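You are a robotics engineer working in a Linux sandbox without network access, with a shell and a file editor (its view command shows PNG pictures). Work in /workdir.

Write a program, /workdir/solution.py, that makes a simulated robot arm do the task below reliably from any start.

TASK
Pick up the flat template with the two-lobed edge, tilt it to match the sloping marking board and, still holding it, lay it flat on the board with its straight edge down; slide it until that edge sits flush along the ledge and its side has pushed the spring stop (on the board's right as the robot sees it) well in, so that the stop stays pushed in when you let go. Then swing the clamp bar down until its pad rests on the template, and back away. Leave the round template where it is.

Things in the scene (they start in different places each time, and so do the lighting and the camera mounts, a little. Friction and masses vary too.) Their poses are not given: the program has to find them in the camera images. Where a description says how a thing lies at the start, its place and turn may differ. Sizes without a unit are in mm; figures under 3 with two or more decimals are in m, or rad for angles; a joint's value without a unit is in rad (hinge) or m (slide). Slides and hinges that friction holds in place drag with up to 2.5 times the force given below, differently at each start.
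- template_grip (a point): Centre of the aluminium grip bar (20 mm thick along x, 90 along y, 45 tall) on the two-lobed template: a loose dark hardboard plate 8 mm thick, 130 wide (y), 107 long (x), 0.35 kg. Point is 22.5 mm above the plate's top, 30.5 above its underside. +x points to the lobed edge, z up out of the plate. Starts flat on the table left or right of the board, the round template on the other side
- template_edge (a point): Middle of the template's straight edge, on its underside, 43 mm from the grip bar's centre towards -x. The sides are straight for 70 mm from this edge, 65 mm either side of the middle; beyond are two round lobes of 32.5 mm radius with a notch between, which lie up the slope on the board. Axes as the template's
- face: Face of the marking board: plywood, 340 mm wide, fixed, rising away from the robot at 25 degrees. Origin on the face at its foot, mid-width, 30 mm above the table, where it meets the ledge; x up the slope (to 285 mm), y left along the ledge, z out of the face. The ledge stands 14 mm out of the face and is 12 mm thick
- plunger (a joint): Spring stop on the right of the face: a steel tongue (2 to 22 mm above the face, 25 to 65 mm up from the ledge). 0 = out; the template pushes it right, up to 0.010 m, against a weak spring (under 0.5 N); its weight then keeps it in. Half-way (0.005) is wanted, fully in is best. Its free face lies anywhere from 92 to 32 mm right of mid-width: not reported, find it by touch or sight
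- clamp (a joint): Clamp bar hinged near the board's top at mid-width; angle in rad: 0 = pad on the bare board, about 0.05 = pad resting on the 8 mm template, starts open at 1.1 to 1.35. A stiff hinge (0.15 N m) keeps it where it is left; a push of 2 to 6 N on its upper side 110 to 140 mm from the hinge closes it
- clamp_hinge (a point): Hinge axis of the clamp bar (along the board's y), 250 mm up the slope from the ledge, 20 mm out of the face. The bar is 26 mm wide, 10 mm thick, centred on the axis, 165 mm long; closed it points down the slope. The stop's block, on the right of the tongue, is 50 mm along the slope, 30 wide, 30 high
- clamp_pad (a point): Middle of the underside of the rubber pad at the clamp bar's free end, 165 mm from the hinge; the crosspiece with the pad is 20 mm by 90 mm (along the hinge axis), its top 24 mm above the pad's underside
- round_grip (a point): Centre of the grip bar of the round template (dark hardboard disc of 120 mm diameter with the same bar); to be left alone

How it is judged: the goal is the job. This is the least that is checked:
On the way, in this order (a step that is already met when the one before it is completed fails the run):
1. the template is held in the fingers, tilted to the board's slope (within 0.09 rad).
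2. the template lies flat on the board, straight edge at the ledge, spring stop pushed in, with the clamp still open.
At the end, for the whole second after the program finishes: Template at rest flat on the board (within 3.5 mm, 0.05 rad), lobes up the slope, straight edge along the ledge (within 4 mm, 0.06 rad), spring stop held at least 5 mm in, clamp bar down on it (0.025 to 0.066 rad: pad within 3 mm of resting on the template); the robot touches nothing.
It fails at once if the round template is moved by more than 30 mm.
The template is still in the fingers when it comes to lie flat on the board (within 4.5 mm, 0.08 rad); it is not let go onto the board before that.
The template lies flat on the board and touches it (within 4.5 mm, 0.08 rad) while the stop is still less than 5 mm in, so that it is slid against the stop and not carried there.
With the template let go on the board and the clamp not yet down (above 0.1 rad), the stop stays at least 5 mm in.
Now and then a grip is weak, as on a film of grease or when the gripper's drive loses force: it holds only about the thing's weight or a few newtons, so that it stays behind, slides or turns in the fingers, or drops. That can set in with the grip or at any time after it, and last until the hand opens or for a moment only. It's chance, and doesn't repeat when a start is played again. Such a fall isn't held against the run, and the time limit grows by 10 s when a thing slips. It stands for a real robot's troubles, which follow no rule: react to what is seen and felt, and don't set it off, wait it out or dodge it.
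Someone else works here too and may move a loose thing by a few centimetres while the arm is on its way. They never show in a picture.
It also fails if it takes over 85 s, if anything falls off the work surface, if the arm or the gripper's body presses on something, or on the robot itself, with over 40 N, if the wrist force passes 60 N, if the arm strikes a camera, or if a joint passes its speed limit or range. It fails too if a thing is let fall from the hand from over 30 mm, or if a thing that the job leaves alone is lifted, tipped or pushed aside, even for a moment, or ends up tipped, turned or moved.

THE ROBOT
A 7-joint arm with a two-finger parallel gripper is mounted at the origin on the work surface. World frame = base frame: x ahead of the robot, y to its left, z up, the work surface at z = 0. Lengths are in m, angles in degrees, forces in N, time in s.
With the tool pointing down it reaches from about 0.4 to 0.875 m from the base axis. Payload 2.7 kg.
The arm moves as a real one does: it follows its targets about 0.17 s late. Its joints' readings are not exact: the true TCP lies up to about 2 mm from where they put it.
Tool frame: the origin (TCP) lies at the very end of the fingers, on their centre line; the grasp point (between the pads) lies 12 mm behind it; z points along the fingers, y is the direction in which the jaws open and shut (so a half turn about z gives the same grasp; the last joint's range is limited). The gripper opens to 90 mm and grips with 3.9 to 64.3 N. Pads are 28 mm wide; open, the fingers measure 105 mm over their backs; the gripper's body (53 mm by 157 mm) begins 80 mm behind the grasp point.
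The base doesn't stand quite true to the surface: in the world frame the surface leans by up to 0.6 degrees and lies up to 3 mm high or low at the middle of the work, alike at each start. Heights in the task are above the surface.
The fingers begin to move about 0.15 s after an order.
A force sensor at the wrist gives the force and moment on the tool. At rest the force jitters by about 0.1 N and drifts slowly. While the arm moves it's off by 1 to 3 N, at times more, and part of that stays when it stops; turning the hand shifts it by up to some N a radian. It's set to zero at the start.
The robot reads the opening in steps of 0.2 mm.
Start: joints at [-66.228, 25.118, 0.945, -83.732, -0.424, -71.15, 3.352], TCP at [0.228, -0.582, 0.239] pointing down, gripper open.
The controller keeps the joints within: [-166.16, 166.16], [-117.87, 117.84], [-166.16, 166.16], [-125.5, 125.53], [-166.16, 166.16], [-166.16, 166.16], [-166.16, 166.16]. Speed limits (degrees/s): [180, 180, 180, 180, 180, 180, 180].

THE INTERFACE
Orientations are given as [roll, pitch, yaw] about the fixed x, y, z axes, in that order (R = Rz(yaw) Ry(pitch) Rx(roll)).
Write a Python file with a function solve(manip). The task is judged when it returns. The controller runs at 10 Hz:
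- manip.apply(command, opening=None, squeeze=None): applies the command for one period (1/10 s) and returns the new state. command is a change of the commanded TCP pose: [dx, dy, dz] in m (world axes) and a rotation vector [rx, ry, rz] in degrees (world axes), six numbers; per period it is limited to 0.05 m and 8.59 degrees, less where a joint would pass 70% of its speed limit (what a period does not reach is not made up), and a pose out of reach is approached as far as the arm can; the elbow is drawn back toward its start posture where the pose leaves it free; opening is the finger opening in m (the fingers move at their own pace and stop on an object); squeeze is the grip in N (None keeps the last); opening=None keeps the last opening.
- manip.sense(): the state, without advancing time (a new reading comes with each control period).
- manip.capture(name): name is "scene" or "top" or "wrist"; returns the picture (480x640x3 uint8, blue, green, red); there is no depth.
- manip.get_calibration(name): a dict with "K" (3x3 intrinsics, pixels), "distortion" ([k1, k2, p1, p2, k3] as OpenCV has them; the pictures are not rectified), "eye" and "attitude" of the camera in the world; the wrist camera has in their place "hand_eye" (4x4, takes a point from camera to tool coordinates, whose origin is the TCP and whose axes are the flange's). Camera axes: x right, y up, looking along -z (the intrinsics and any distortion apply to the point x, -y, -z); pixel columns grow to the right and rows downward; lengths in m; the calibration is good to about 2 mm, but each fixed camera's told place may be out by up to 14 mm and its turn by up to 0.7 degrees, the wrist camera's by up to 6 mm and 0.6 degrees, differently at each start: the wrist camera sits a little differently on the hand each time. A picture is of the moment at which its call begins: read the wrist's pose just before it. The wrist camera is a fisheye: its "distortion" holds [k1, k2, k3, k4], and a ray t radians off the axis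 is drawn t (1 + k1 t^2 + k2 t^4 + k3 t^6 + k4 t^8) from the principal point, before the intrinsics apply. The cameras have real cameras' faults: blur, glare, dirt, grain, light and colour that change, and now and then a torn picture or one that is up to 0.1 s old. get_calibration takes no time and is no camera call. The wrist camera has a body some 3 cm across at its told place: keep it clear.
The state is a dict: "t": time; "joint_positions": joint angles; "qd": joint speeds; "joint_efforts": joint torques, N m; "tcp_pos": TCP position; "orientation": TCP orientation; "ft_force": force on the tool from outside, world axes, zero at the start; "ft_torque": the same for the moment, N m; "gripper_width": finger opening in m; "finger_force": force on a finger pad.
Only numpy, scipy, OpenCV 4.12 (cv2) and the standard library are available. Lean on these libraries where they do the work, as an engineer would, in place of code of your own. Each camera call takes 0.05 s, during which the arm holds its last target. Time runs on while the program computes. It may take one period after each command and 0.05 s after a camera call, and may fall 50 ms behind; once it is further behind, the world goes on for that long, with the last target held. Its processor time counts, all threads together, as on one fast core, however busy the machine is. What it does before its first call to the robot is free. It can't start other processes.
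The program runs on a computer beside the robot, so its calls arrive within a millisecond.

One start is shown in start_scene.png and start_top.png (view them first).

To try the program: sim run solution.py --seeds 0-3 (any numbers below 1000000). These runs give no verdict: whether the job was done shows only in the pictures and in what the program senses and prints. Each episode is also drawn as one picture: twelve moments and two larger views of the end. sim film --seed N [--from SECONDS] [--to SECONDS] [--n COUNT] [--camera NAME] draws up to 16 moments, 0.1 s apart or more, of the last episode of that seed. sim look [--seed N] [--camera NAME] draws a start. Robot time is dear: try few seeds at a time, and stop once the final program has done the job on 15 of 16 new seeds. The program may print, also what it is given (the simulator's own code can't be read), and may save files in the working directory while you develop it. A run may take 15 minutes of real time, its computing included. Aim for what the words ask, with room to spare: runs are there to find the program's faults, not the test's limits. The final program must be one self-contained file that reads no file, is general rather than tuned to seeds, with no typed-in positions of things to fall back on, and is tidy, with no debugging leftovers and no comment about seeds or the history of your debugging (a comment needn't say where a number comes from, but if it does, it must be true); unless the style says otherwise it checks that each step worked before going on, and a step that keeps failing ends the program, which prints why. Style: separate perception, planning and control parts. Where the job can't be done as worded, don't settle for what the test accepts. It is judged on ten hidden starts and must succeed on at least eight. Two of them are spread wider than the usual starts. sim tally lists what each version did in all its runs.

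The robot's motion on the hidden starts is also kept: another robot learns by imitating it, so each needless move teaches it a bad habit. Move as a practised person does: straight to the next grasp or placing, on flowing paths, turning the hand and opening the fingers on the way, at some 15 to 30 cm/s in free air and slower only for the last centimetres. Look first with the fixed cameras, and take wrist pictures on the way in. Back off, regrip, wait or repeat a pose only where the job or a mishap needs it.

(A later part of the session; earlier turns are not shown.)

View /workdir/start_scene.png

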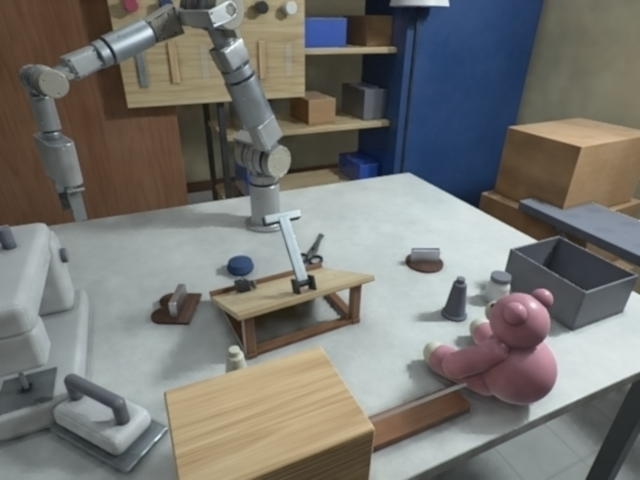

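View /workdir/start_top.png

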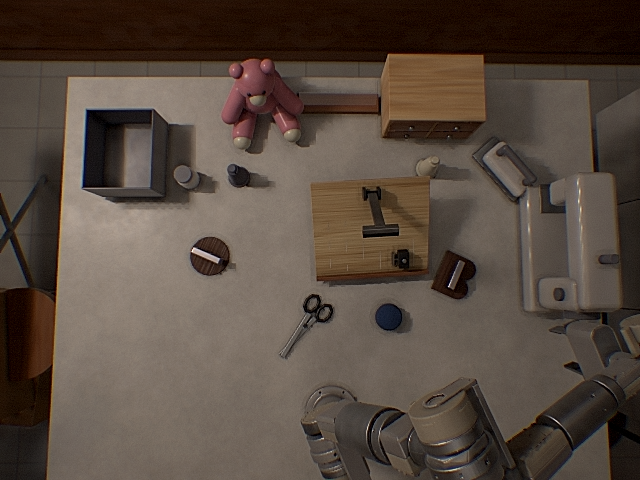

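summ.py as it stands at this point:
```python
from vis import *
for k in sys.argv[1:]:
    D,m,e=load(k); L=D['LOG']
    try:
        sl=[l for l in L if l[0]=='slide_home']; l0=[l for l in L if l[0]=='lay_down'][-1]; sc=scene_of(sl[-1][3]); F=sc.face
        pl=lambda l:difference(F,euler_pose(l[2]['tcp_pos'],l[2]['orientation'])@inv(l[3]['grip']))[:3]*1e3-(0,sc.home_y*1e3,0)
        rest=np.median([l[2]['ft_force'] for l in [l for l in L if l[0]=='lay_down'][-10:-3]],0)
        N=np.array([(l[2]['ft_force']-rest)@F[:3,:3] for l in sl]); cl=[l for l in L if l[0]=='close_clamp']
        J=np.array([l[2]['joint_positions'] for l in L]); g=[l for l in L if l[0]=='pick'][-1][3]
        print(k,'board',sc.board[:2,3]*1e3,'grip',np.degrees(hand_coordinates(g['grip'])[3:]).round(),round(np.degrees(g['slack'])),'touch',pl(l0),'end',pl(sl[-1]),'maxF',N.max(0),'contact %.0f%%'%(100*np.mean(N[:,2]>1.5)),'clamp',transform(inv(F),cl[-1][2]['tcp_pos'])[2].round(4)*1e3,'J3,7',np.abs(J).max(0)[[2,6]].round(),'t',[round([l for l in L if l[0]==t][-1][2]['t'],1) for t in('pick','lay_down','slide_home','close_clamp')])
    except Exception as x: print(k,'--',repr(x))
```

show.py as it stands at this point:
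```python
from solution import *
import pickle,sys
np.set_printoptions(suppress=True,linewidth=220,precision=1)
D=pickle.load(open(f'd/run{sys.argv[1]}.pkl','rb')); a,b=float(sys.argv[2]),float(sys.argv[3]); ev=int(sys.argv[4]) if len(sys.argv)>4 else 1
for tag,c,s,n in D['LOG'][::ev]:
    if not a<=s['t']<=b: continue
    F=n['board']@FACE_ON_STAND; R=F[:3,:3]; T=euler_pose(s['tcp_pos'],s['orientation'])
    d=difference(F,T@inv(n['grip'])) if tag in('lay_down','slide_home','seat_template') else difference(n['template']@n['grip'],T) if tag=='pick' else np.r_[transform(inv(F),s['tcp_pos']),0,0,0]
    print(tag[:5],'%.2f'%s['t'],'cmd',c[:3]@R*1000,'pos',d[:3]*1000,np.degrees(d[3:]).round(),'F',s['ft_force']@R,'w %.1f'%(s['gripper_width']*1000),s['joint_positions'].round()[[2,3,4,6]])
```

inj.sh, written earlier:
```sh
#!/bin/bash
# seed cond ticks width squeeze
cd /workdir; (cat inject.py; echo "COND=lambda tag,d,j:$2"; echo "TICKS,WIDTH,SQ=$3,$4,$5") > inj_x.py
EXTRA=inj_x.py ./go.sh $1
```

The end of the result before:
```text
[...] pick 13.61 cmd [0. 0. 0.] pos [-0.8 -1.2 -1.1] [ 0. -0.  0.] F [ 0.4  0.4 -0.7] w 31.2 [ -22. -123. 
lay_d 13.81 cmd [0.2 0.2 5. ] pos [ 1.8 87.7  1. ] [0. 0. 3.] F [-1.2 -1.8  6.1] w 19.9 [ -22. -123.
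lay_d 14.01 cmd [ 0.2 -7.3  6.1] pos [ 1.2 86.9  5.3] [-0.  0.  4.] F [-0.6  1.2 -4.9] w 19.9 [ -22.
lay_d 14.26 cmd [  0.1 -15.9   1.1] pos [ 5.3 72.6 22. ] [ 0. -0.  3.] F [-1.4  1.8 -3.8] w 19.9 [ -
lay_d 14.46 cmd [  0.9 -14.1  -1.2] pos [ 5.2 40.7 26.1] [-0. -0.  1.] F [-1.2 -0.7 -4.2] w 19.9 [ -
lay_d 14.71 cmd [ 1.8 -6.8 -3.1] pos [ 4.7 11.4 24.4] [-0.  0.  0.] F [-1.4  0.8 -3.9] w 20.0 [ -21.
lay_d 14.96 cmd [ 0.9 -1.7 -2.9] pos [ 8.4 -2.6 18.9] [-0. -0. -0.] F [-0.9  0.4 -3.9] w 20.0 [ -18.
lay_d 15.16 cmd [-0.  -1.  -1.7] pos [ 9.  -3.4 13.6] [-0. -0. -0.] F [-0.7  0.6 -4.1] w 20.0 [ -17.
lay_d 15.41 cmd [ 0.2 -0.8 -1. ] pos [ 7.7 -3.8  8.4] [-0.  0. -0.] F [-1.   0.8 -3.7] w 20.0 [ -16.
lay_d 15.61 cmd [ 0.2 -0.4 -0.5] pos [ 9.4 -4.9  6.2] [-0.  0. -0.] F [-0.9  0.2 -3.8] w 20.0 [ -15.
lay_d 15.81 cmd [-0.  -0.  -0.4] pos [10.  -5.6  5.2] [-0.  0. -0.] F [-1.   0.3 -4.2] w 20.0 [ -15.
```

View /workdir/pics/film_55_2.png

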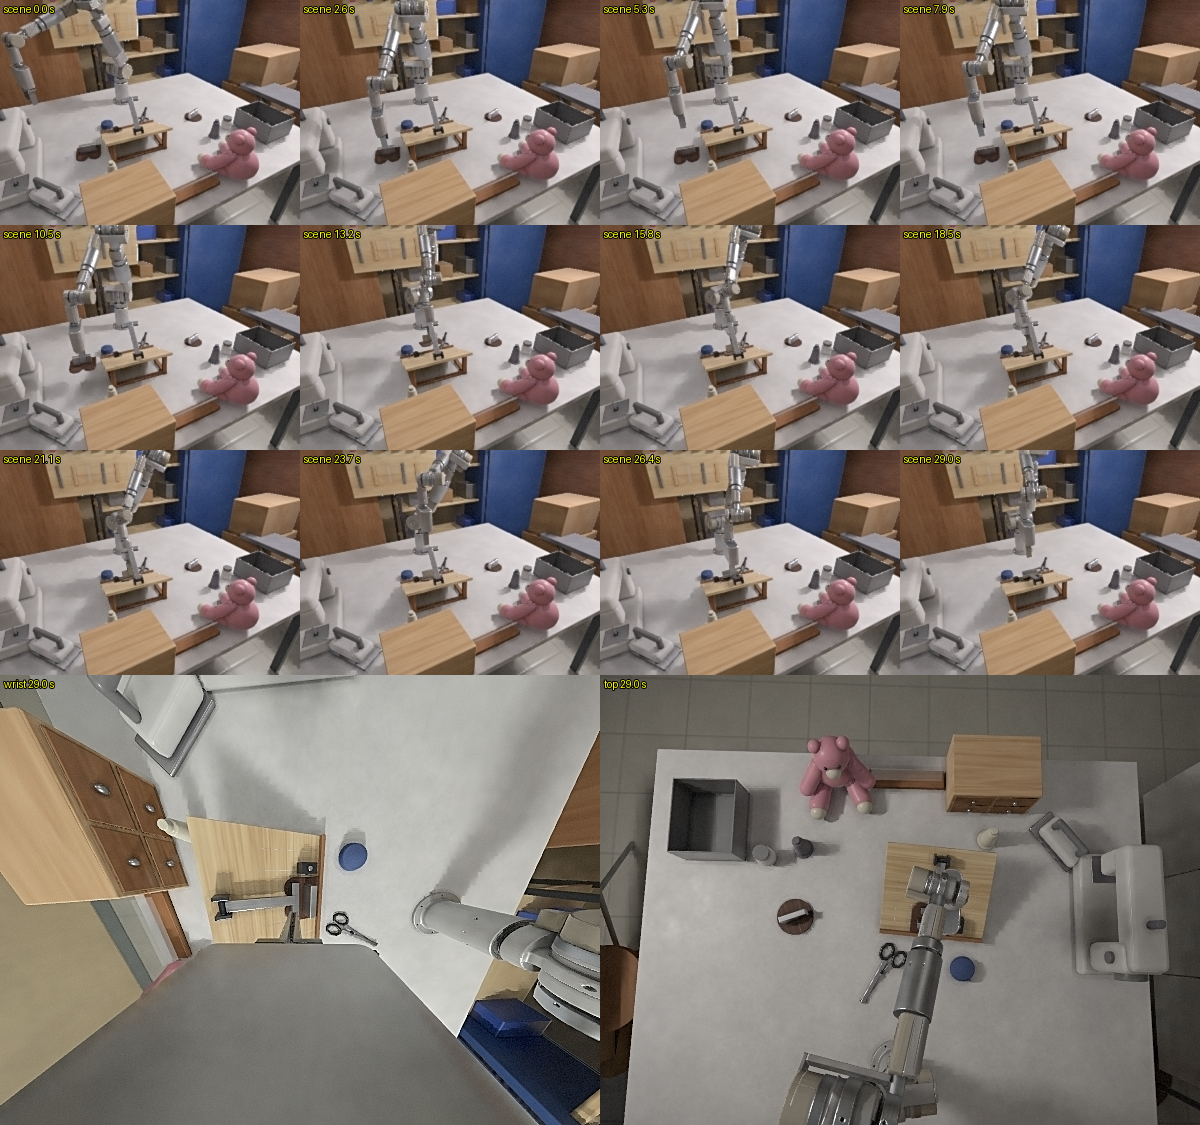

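```bash
cd /workdir && ./inj.sh 13 "tag=='lay_down' and abs(d[1])<0.15 and d[1]>0" 6 0.024 None; ./inj.sh 14 "tag=='lay_down' and d[1]>-0.09" 8 0.024 None;  ./inj.sh 15 "tag=='lay_down' and abs(d[1])<0.24" 10 0.024 None; ./inj.sh 12 "tag=='slide_home'" 25 0.0215 None; python3 summ.py 10 13 14 15 12
```

```text
seed 13: ran (33.67 s, 1.17 s of it while the program computed)
  peaks (forces smoothed over 0.04 s; joint_speed as a share of its limit): {'wrist_N': 25.8, 'joint_speed': 0.47}; upsets: ['template was moved 32 mm at 3.6 s']
  printed:
    inject at 9.1083 [0.003 0.146 0.025]
    14.1 s: the template did not stay against the ledge and the stop
    23.9 s: the fingers slid along the grip bar
seed 13 drawn, picture: /workdir/pics/film_59_13.png
seed 14: ran (30.57 s, 0.92 s of it while the program computed)
  peaks (forces smoothed over 0.04 s; joint_speed as a share of its limit): {'wrist_N': 22.25, 'joint_speed': 0.41}
  printed:
    inject at 6.8417 [ 0.004 -0.073  0.054]
    8.5 s: the template slipped out of the fingers
seed 14 drawn, picture: /workdir/pics/film_60_14.png
seed 15: ran (27.42 s, 0.72 s of it while the program computed)
  peaks (forces smoothed over 0.04 s; joint_speed as a share of its limit): {'wrist_N': 20.66, 'joint_speed': 0.44}
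  printed:
    inject at 5.5167 [-0.027  0.24  -0.02 ]
    7.3 s: the template slipped out of the fingers
seed 15 drawn, picture: /workdir/pics/film_61_15.png
seed 12: ran (26.22 s, 0.62 s of it while the program computed)
  peaks (forces smoothed over 0.04 s; joint_speed as a share of its limit): {'wrist_N': 22.9, 'joint_speed': 0.54}
  printed:
    inject at 11.625 [0.01  0.    0.002]
    13.9 s: the fingers slid along the grip bar
seed 12 drawn, picture: /workdir/pics/film_62_12.png
10 board [505.9  17.3] grip [ -0.   0. -90.] 0 touch [10.1 22.4  1.9] end [-3.2  1.8  5.8] maxF [10.   9.5 27.7] contact 50% clamp 36.8 J3,7 [ 33. 145.] t [13.7, 16.7, 19.9, 24.2]
13 board [472.6  28.7] grip [ -0.   0. -90.] 0 touch [ 7.2 20.5  1. ] end [-0.6  1.7 -0.1] maxF [12.2 15.  27.8] contact 78% clamp 35.6 J3,7 [ 71. 127.] t [18.7, 21.7, 26.3, 31.6]
14 board [ 465.3 -128.4] grip [ -0.   0. -90.] 0 touch [ 8.  21.   0.7] end [0.6 1.4 0.7] maxF [10.7 13.7 22.9] contact 76% clamp 35.8 J3,7 [35. 73.] t [11.9, 16.1, 23.7, 28.5]
15 board [447.5 -40. ] grip [ -0.   0. -90.] 10 touch [ 7.1 20.6  3. ] end [-0.7  1.9  2.8] maxF [12.1 13.9 23.2] contact 76% clamp 36.0 J3,7 [ 71. 110.] t [10.9, 16.2, 20.5, 25.3]
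12 board [429.1 134.9] grip [ -0.   0. -90.] 0 touch [ 9.9 22.   2.4] end [-1.8 -0.7  0.6] maxF [ 9.4 16.5 26.1] contact 89% clamp 35.6 J3,7 [ 76. 164.] t [6.4, 11.6, 18.7, 24.1]
```

```bash
cd /workdir && python3 show.py 13 10.5 14.5 1| cut -c1-95; echo; python3 show.py 13 21 26.5 2| cut -c1-95; echo; python3 show.py 14 15.5 24 2| cut -c1-95; python3 vis.py 13:9.5,10,10.4,11,13,14,22,23.5,24,25 14:17,20
```

View /workdir/d/a.png

```text
lay_d 10.59 cmd [-0.1 -0.2 -1.2] pos [ 9.8 45.2  9.6] [ 0. -0.  0.] F [-4.2  4.3 25.4] w 20.0 [
slide 10.74 cmd [-0.7 -1.   0.8] pos [ 9.8 53.4 -1.3] [ 0. -0.  0.] F [-4.   4.2 24.4] w 20.0 [
slide 10.84 cmd [-0.7 -1.   0.4] pos [ 9.9 53.4 -1.5] [ 0. -0.  0.] F [-1.7 -4.  22. ] w 20.0 [
slide 10.94 cmd [-0.6 -1.   0.4] pos [ 9.9 53.5 -1.6] [ 0. -0.  0.] F [ 0.6 -1.4 20. ] w 20.0 [
slide 11.04 cmd [-0.6 -1.   0.4] pos [ 9.9 53.5 -1.7] [ 0. -0.  0.] F [ 2.5  5.  16.7] w 20.0 [
slide 11.14 cmd [-0.5 -1.   0.3] pos [ 9.4 53.  -1.7] [ 0. -0.  0.] F [ 1.   5.6 10.7] w 20.0 [
slide 11.24 cmd [-1.3 -2.5  0.2] pos [ 8.9 51.9 -1.7] [ 0. -0.  0.] F [-0.6  5.1  7.2] w 20.0 [
slide 11.34 cmd [-1.  -2.5  0. ] pos [ 8.4 50.  -1.7] [ 0. -0.  0.] F [-1.   4.1  5. ] w 20.0 [
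slide 11.44 cmd [-0.9 -2.5 -0. ] pos [ 7.6 47.4 -1.7] [ 0. -0.  0.] F [-0.7  3.5  3.5] w 20.0 [
slide 11.54 cmd [-0.9 -2.5 -0.1] pos [ 6.7 45.3 -1.7] [ 0. -0.  0.] F [-1.  3.  3.] w 20.0 [ -3
slide 11.64 cmd [-0.9 -2.5 -0.1] pos [ 5.7 43.5 -1.7] [ 0. -0.  0.] F [-1.1  3.1  3. ] w 20.0 [
slide 11.74 cmd [-0.9 -2.5 -0.1] pos [ 4.8 42.  -1.6] [ 0. -0.  0.] F [-0.8  3.3  3.8] w 20.0 [
slide 11.84 cmd [-0.9 -2.5 -0.1] pos [ 3.9 40.2 -1.7] [ 0. -0.  1.] F [-0.5  3.8  5.2] w 20.0 [
slide 11.94 cmd [-0.9 -2.2 -0. ] pos [ 3.1 38.1 -1.7] [ 0. -0.  1.] F [0.1 4.5 6.7] w 20.0 [ -3
slide 12.04 cmd [-0.9 -1.9  0. ] pos [ 2.3 35.9 -1.7] [ 0. -0.  1.] F [-0.5  4.3  7.1] w 20.0 [
slide 12.14 cmd [-0.9 -1.5  0. ] pos [ 1.5 33.8 -1.6] [ 0. -0.  1.] F [-0.3  4.6  7.4] w 19.9 [
slide 12.24 cmd [-0.9 -1.3  0.1] pos [ 0.7 31.8 -1.6] [ 0. -0.  1.] F [-0.3  5.   7.9] w 19.9 [
slide 12.34 cmd [-0.9 -1.   0.1] pos [-0.1 29.8 -1.6] [ 0. -0.  0.] F [-0.   5.5  8.2] w 19.9 [
slide 12.44 cmd [-0.9 -0.9  0.1] pos [-0.3 27.9 -1.7] [ 0. -0.  0.] F [2.6 7.6 9.4] w 19.9 [ -3
slide 12.54 cmd [-0.9 -0.9  0.1] pos [-0.3 25.9 -1.6] [ 0. -1.  0.] F [5.1 8.  9.8] w 19.9 [ -3
slide 12.64 cmd [-0.9 -0.9  0.1] pos [-0.4 24.5 -1.6] [ 0. -1.  0.] F [7.9 8.3 7.9] w 19.9 [ -3
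slide 12.74 cmd [ 1.2 -0.9  0.1] pos [-0.4 23.2 -1.5] [ 0. -1.  0.] F [10.2  8.9  6.5] w 19.9 [
slide 12.84 cmd [ 0.5 -0.9  0. ] pos [-0.4 22.  -1.5] [ 0. -1.  0.] F [9.2 7.2 3.3] w 19.9 [ -3
slide 12.94 cmd [ 0.5 -0.9 -0.1] pos [-0.4 21.8 -1.5] [ 0. -1.  0.] F [8.6 5.8 1.6] w 19.9 [ -3
slide 13.04 cmd [ 0.5 -0.9 -0.1] pos [-0.5 21.7 -1.4] [ 0. -1.  0.] F [8.3 5.9 1. ] w 19.9 [ -3
slide 13.14 cmd [ 0.5 -0.9 -0.1] pos [-0.5 20.7 -1.5] [ 0. -1.  0.] F [7.8 7.5 1.6] w 19.9 [ -3
slide 13.24 cmd [ 0.4 -0.9 -0.1] pos [-0.5 19.8 -1.4] [ 0. -1.  0.] F [ 7.3 10.5  1.5] w 19.9 [
slide 13.34 cmd [ 0.4 -0.9 -0.1] pos [-0.5 19.  -1.4] [ 0. -0.  0.] F [ 6.7 14.3  2.4] w 19.9 [
slide 13.49 cmd [ 0.4  1.8 -0.1] pos [-0.4 18.3 -1.5] [ 0. -0.  0.] F [ 5.8 15.7  6.6] w 19.9 [
slide 13.59 cmd [0.3 0.8 0. ] pos [-0.4 18.3 -1.5] [ 0. -0.  0.] F [ 4.8 13.5  4.8] w 19.9 [ -3
slide 13.69 cmd [ 0.3  0.8 -0. ] pos [-0.4 18.4 -1.5] [ 0. -0.  0.] F [ 4.7 11.6  7.9] w 19.9 [
slide 13.79 cmd [0.3 0.7 0.1] pos [-0.3 18.5 -1.6] [ 0. -0.  0.] F [ 4.5  4.9 17.1] w 19.9 [ -3
relea 13.89 cmd [0. 0. 0.] pos [42.8  7.9 30.1] [0. 0. 0.] F [ 3.5  4.3 16.6] w 19.9 [ -36. -12
relea 13.99 cmd [0. 0. 0.] pos [42.   7.9 29.8] [0. 0. 0.] F [-1.6  0.5 -0.4] w 22.5 [ -36. -12
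relea 14.09 cmd [0. 0. 0.] pos [40.7  7.4 29.4] [0. 0. 0.] F [-1.2  1.2 -0.5] w 32.9 [ -36. -12
find_ 14.29 cmd [-0.2 -0.1  5. ] pos [39.4  5.8 29.7] [0. 0. 0.] F [-0.9  0.8 -1.3] w 45.8 [ -3
find_ 14.39 cmd [-0.5 -0.3 10. ] pos [38.2  5.7 31.8] [0. 0. 0.] F [-0.3  1.1 -1.5] w 48.6 [ -3
find_ 14.49 cmd [-0.7 -0.3 13.6] pos [36.7  5.1 37.3] [0. 0. 0.] F [-1.3  1.  -1.4] w 59.0 [ -3

lay_d 21.02 cmd [ 0.2  0.2 -0.4] pos [ 6.5 40.   3.7] [ 0. -0. -0.] F [-1.9  0.8 -3.4] w 19.9 [
lay_d 21.22 cmd [ 0.1  0.1 -0.4] pos [ 6.3 40.   2.9] [ 0. -0. -0.] F [-2.4  0.9 -3.4] w 19.9 [
lay_d 21.42 cmd [-0.   0.  -0.4] pos [ 7.3 40.4  2.1] [ 0. -0.  0.] F [-1.9  0.9 -3.2] w 19.9 [
lay_d 21.62 cmd [-0.   0.  -0.4] pos [ 7.3 40.5  1.3] [ 0. -0. -0.] F [-2.1  1.  -3.3] w 19.9 [
slide 21.82 cmd [-1.8 -2.5  0.8] pos [ 7.2 40.4  0.7] [ 0. -0.  0.] F [-3.3  1.3  1.4] w 20.0 [
slide 22.02 cmd [-1.2 -2.5 -0. ] pos [ 8.1 38.1 -0.6] [ 0. -0.  0.] F [-0.9  2.6  0.5] w 19.9 [
slide 22.22 cmd [-0.9 -2.4 -0.1] pos [ 3.1 31.7 -0.3] [-0. -0.  0.] F [-1.5  0.9 -3.1] w 19.9 [
slide 22.42 cmd [-0.9 -1.5 -0.1] pos [ 0.8 27.2  0.4] [ 0. -0.  0.] F [-1.9  1.3 -3.1] w 19.9 [
slide 22.62 cmd [-0.9 -1.  -0.1] pos [-0.4 24.3  0.5] [ 0. -0.  0.] F [-1.   1.6 -3.3] w 19.9 [
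slide 22.82 cmd [-0.9 -0.9 -0.2] pos [-0.6 22.5  0.3] [ 0. -0.  0.] F [ 3.   3.1 -3.1] w 19.9 [
slide 23.02 cmd [ 0.3 -0.9 -0.1] pos [-0.6 20.9  0.1] [ 0. -0.  0.] F [ 3.1  3.8 -2.2] w 19.9 [
slide 23.22 cmd [ 0.1 -0.9 -0. ] pos [-0.5 18.8 -0.2] [ 0. -0.  0.] F [ 3.8  4.2 -0.1] w 19.9 [
slide 23.42 cmd [ 0.2 -0.9 -0.1] pos [-0.5 16.7 -0.4] [ 0. -0.  0.] F [ 3.4  4.1 -0.3] w 19.9 [
slide 23.67 cmd [ 0.2 -0.9 -0. ] pos [-0.5 14.3 -0.6] [ 0. -0.  0.] F [ 3.5  4.  -0.3] w 19.9 [
slide 23.87 cmd [ 0.2 -0.9 -0.1] pos [-0.6 12.8 -0.7] [ 0. -0.  0.] F [ 3.5  4.  -0.6] w 19.9 [
seat_ 24.12 cmd [0. 0. 0.] pos [-1.8 11.3 -0.7] [ 0. -0. -0.] F [-1.2  1.1 -0.8] w 22.5 [ -36. 
seat_ 24.32 cmd [0.1 2.  0.1] pos [-3.9  7.6 -0.7] [ 0.  0. -0.] F [-1.1  1.  -0.9] w 43.4 [ -3
seat_ 24.52 cmd [0.1 3.5 0.1] pos [-4.9 13.1 -0.3] [ 0.  0. -0.] F [-1.   0.9 -1. ] w 45.9 [ -3
seat_ 24.72 cmd [0.1 1.5 0.1] pos [-2.4 20.1  0.5] [ 0. -0. -0.] F [-0.9  0.6 -1.1] w 45.9 [ -3
seat_ 24.92 cmd [0. 0. 0.] pos [-1.5 23.1  0. ] [ 0. -0. -0.] F [-1.2  1.2 -0.8] w 43.4 [ -38. 
seat_ 25.12 cmd [0. 0. 0.] pos [-1.2 22.8 -0.1] [ 0. -0. -0.] F [-1.5  1.1 -0.7] w 21.2 [ -38. 
slide 25.32 cmd [-0.9 -0.9  0.8] pos [-0.6 23.  -0.1] [ 0. -0.  0.] F [-1.2  0.7  0.5] w 19.9 [
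slide 25.52 cmd [-0.9 -0.9 -0.2] pos [-0.5 22.4 -0.1] [ 0. -0.  0.] F [-1.5  1.7 -3.1] w 19.9 [
slide 25.72 cmd [ 1.2 -0.9 -0.2] pos [-0.6 21.9 -0.2] [ 0. -0.  0.] F [5.3 8.4 5.2] w 19.9 [ -3
slide 25.92 cmd [0.1 1.8 0.1] pos [-0.6 20.2 -0.2] [ 0. -0.  0.] F [ 0.2 14.2  6.2] w 19.9 [ -3
slide 26.12 cmd [-0.1  0.8  0.1] pos [-0.6 20.2 -0.2] [ 0. -0.  0.] F [ 0.4 10.5  3.6] w 19.9 [
slide 26.32 cmd [ 0.   0.4 -0.1] pos [-0.6 21.7 -0.1] [ 0. -0.  0.] F [ 2.4  3.1 -1.9] w 19.9 [

lay_d 15.53 cmd [-0.  -0.  -0.4] pos [ 8.  -0.9  2.9] [-0. -0. -0.] F [-1.  -0.1 -3.3] w 19.9 [
lay_d 15.72 cmd [-0.  -0.  -0.4] pos [ 8.  -0.9  2.1] [-0. -0. -0.] F [-1.5 -0.  -3.2] w 19.9 [
lay_d 15.93 cmd [-0.  -0.  -0.4] pos [ 8.  -0.9  1.3] [-0. -0. -0.] F [-1.6  0.2 -3.3] w 19.9 [
lay_d 16.12 cmd [-0.  -0.  -0.4] pos [ 8.  -1.   0.7] [-0. -0. -0.] F [-2.   0.6  5.5] w 19.9 [
slide 16.32 cmd [-0.6 -1.   0.4] pos [ 8.1 -1.6  0.6] [-0. -0.  0.] F [-2.2  8.4 19.7] w 20.0 [
slide 16.52 cmd [-1.2 -2.5 -0.1] pos [ 7.2 -5.8  0.9] [-0. -0.  0.] F [-1.3  0.3 -3.4] w 19.9 [
slide 16.73 cmd [-0.9 -2.5 -0.2] pos [  5.8 -10.7   1.3] [-0. -0. -0.] F [-1.   0.5 -3.6] w 19.
slide 16.93 cmd [-0.9 -1.6 -0.1] pos [  3.2 -14.5   1. ] [-0. -0. -0.] F [-0.8  0.2 -3. ] w 19.
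slide 17.12 cmd [-0.9 -1.  -0.1] pos [  1.6 -17.5   0.7] [-0. -0. -0.] F [-1.2  0.9 -1.6] w 19.
slide 17.32 cmd [-0.9 -0.9 -0.1] pos [  0.8 -18.8   0.6] [-0. -0.  0.] F [3.8 4.6 6.7] w 19.9 [
slide 17.52 cmd [-0.4 -0.4  0.3] pos [  0.6 -19.4   0.5] [-0. -1.  0.] F [ 7.1  7.8 12.3] w 19.
slide 17.73 cmd [-0.4 -0.4  0.3] pos [  0.4 -19.8   0.5] [-0. -1.  0.] F [ 8.8  8.5 10.1] w 19.
slide 17.93 cmd [ 0.5 -0.9  0.2] pos [  0.3 -20.    0.6] [-0. -1.  0.] F [9.  6.3 7.4] w 19.9 [
slide 18.12 cmd [ 0.5 -0.9  0.1] pos [  0.2 -19.9   0.6] [ 0. -1.  0.] F [9.4 2.8 4.7] w 19.9 [
slide 18.32 cmd [ 0.4 -0.9 -0. ] pos [  0.3 -19.9   0.9] [ 0. -0.  0.] F [6.8 2.6 0.1] w 19.9 [
slide 18.52 cmd [ 0.3 -0.9  0.1] pos [  0.3 -19.8   0.7] [ 0. -0.  0.] F [6.8 6.4 5.6] w 19.9 [
slide 18.73 cmd [ 0.3 -0.9  0.1] pos [  0.3 -19.8   0.6] [ 1. -0.  0.] F [5.1 8.2 7. ] w 19.9 [
slide 18.93 cmd [ 0.2 -0.9  0.2] pos [  0.2 -20.1   0.7] [ 1. -0.  0.] F [3.9 9.7 8.4] w 19.9 [
slide 19.18 cmd [ 0.1 -0.9  0.2] pos [  0.2 -20.5   0.8] [ 1. -0.  0.] F [ 2.8 11.   9.2] w 19.
slide 19.43 cmd [ 0.1 -0.4  0.2] pos [  0.2 -20.8   1. ] [ 1. -0.  0.] F [ 2.3 12.   8.8] w 19.
slide 19.62 cmd [ 0.1 -0.9  0.2] pos [  0.2 -21.2   1.3] [ 1. -0.  0.] F [ 2.6 12.3  5.7] w 19.
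slide 19.82 cmd [0.1 0.8 0.1] pos [  0.1 -21.6   1.5] [ 1. -0.  0.] F [ 4.1 13.1  3.7] w 19.9 [
slide 20.02 cmd [0.2 0.8 0. ] pos [  0.1 -21.6   1.6] [ 1. -0.  0.] F [ 5.7 11.4  1.4] w 19.9 [
slide 20.23 cmd [ 0.3  0.6 -0.1] pos [  0.  -21.4   1.8] [ 1. -0.  0.] F [ 6.2  6.6 -2.1] w 20.
slide 20.43 cmd [ 0.2  0.4 -0.1] pos [  0.2 -21.    1.8] [ 1. -0.  0.] F [ 4.2  5.5 -3. ] w 19.
slide 20.62 cmd [ 0.1  0.3 -0.2] pos [  0.3 -20.6   1.7] [ 1. -0. -0.] F [ 3.1  4.8 -3.3] w 19.
slide 20.82 cmd [ 0.1  0.3 -0.2] pos [  0.5 -20.3   1.7] [ 1. -0. -0.] F [ 1.7  4.7 -3.3] w 19.
slide 21.02 cmd [-0.   0.3 -0.1] pos [  0.7 -20.2   1.6] [ 1. -0. -0.] F [ 0.5  5.2 -3.8] w 19.
slide 21.23 cmd [-0.1  0.3 -0.2] pos [  0.8 -20.2   1.6] [ 1. -0. -0.] F [-0.9  5.5 -4. ] w 19.
slide 21.43 cmd [-0.1  0.4 -0.1] pos [  0.8 -20.1   1.3] [ 1. -0. -0.] F [-2.1  6.2  0.3] w 19.
slide 21.62 cmd [-0.2  0.4 -0. ] pos [  1.  -20.2   1.2] [ 1. -0. -0.] F [-3.9  5.8  0.8] w 19.
slide 21.82 cmd [-0.2  0.3 -0. ] pos [  1.4 -20.2   1.1] [ 1. -0. -0.] F [-3.6  5.2  0.7] w 19.
slide 22.02 cmd [-0.2  0.3 -0. ] pos [  1.5 -20.2   0.9] [ 0. -0.  0.] F [-1.9  4.5  1.1] w 19.
slide 22.23 cmd [-0.1  0.3 -0.1] pos [  1.3 -20.5   1. ] [ 0. -0.  0.] F [-0.1  5.5 -1.1] w 19.
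slide 22.43 cmd [-0.1  0.3 -0.1] pos [  1.2 -20.4   0.9] [ 0. -0.  0.] F [ 0.1  5.2 -1.6] w 19.
slide 22.62 cmd [-0.   0.3 -0.1] pos [  1.  -20.4   0.8] [ 0. -0.  0.] F [ 0.5  5.2 -1.6] w 19.
slide 22.82 cmd [-0.   0.3 -0.1] pos [  0.8 -20.4   0.8] [ 0. -0.  0.] F [ 1.   5.4 -0.9] w 19.
slide 23.02 cmd [-0.   0.3 -0.1] pos [  0.7 -20.4   0.7] [ 0. -0.  0.] F [1.  5.2 0.1] w 19.9 [
slide 23.23 cmd [ 0.   0.3 -0. ] pos [  0.6 -20.5   0.7] [-0. -0.  0.] F [1.5 5.2 0.9] w 19.9 [
slide 23.43 cmd [ 0.   0.3 -0. ] pos [  0.6 -20.6   0.7] [-0. -0.  0.] F [2.2 5.  0.9] w 19.9 [
slide 23.62 cmd [ 0.1  0.3 -0. ] pos [  0.6 -20.6   0.7] [-0. -0.  0.] F [3.1 4.3 0.1] w 19.9 [
relea 23.82 cmd [0. 0. 0.] pos [ 42.9 -22.2  23.1] [0. 0. 0.] F [ 3.2  3.  -0.1] w 19.9 [ -15.
```

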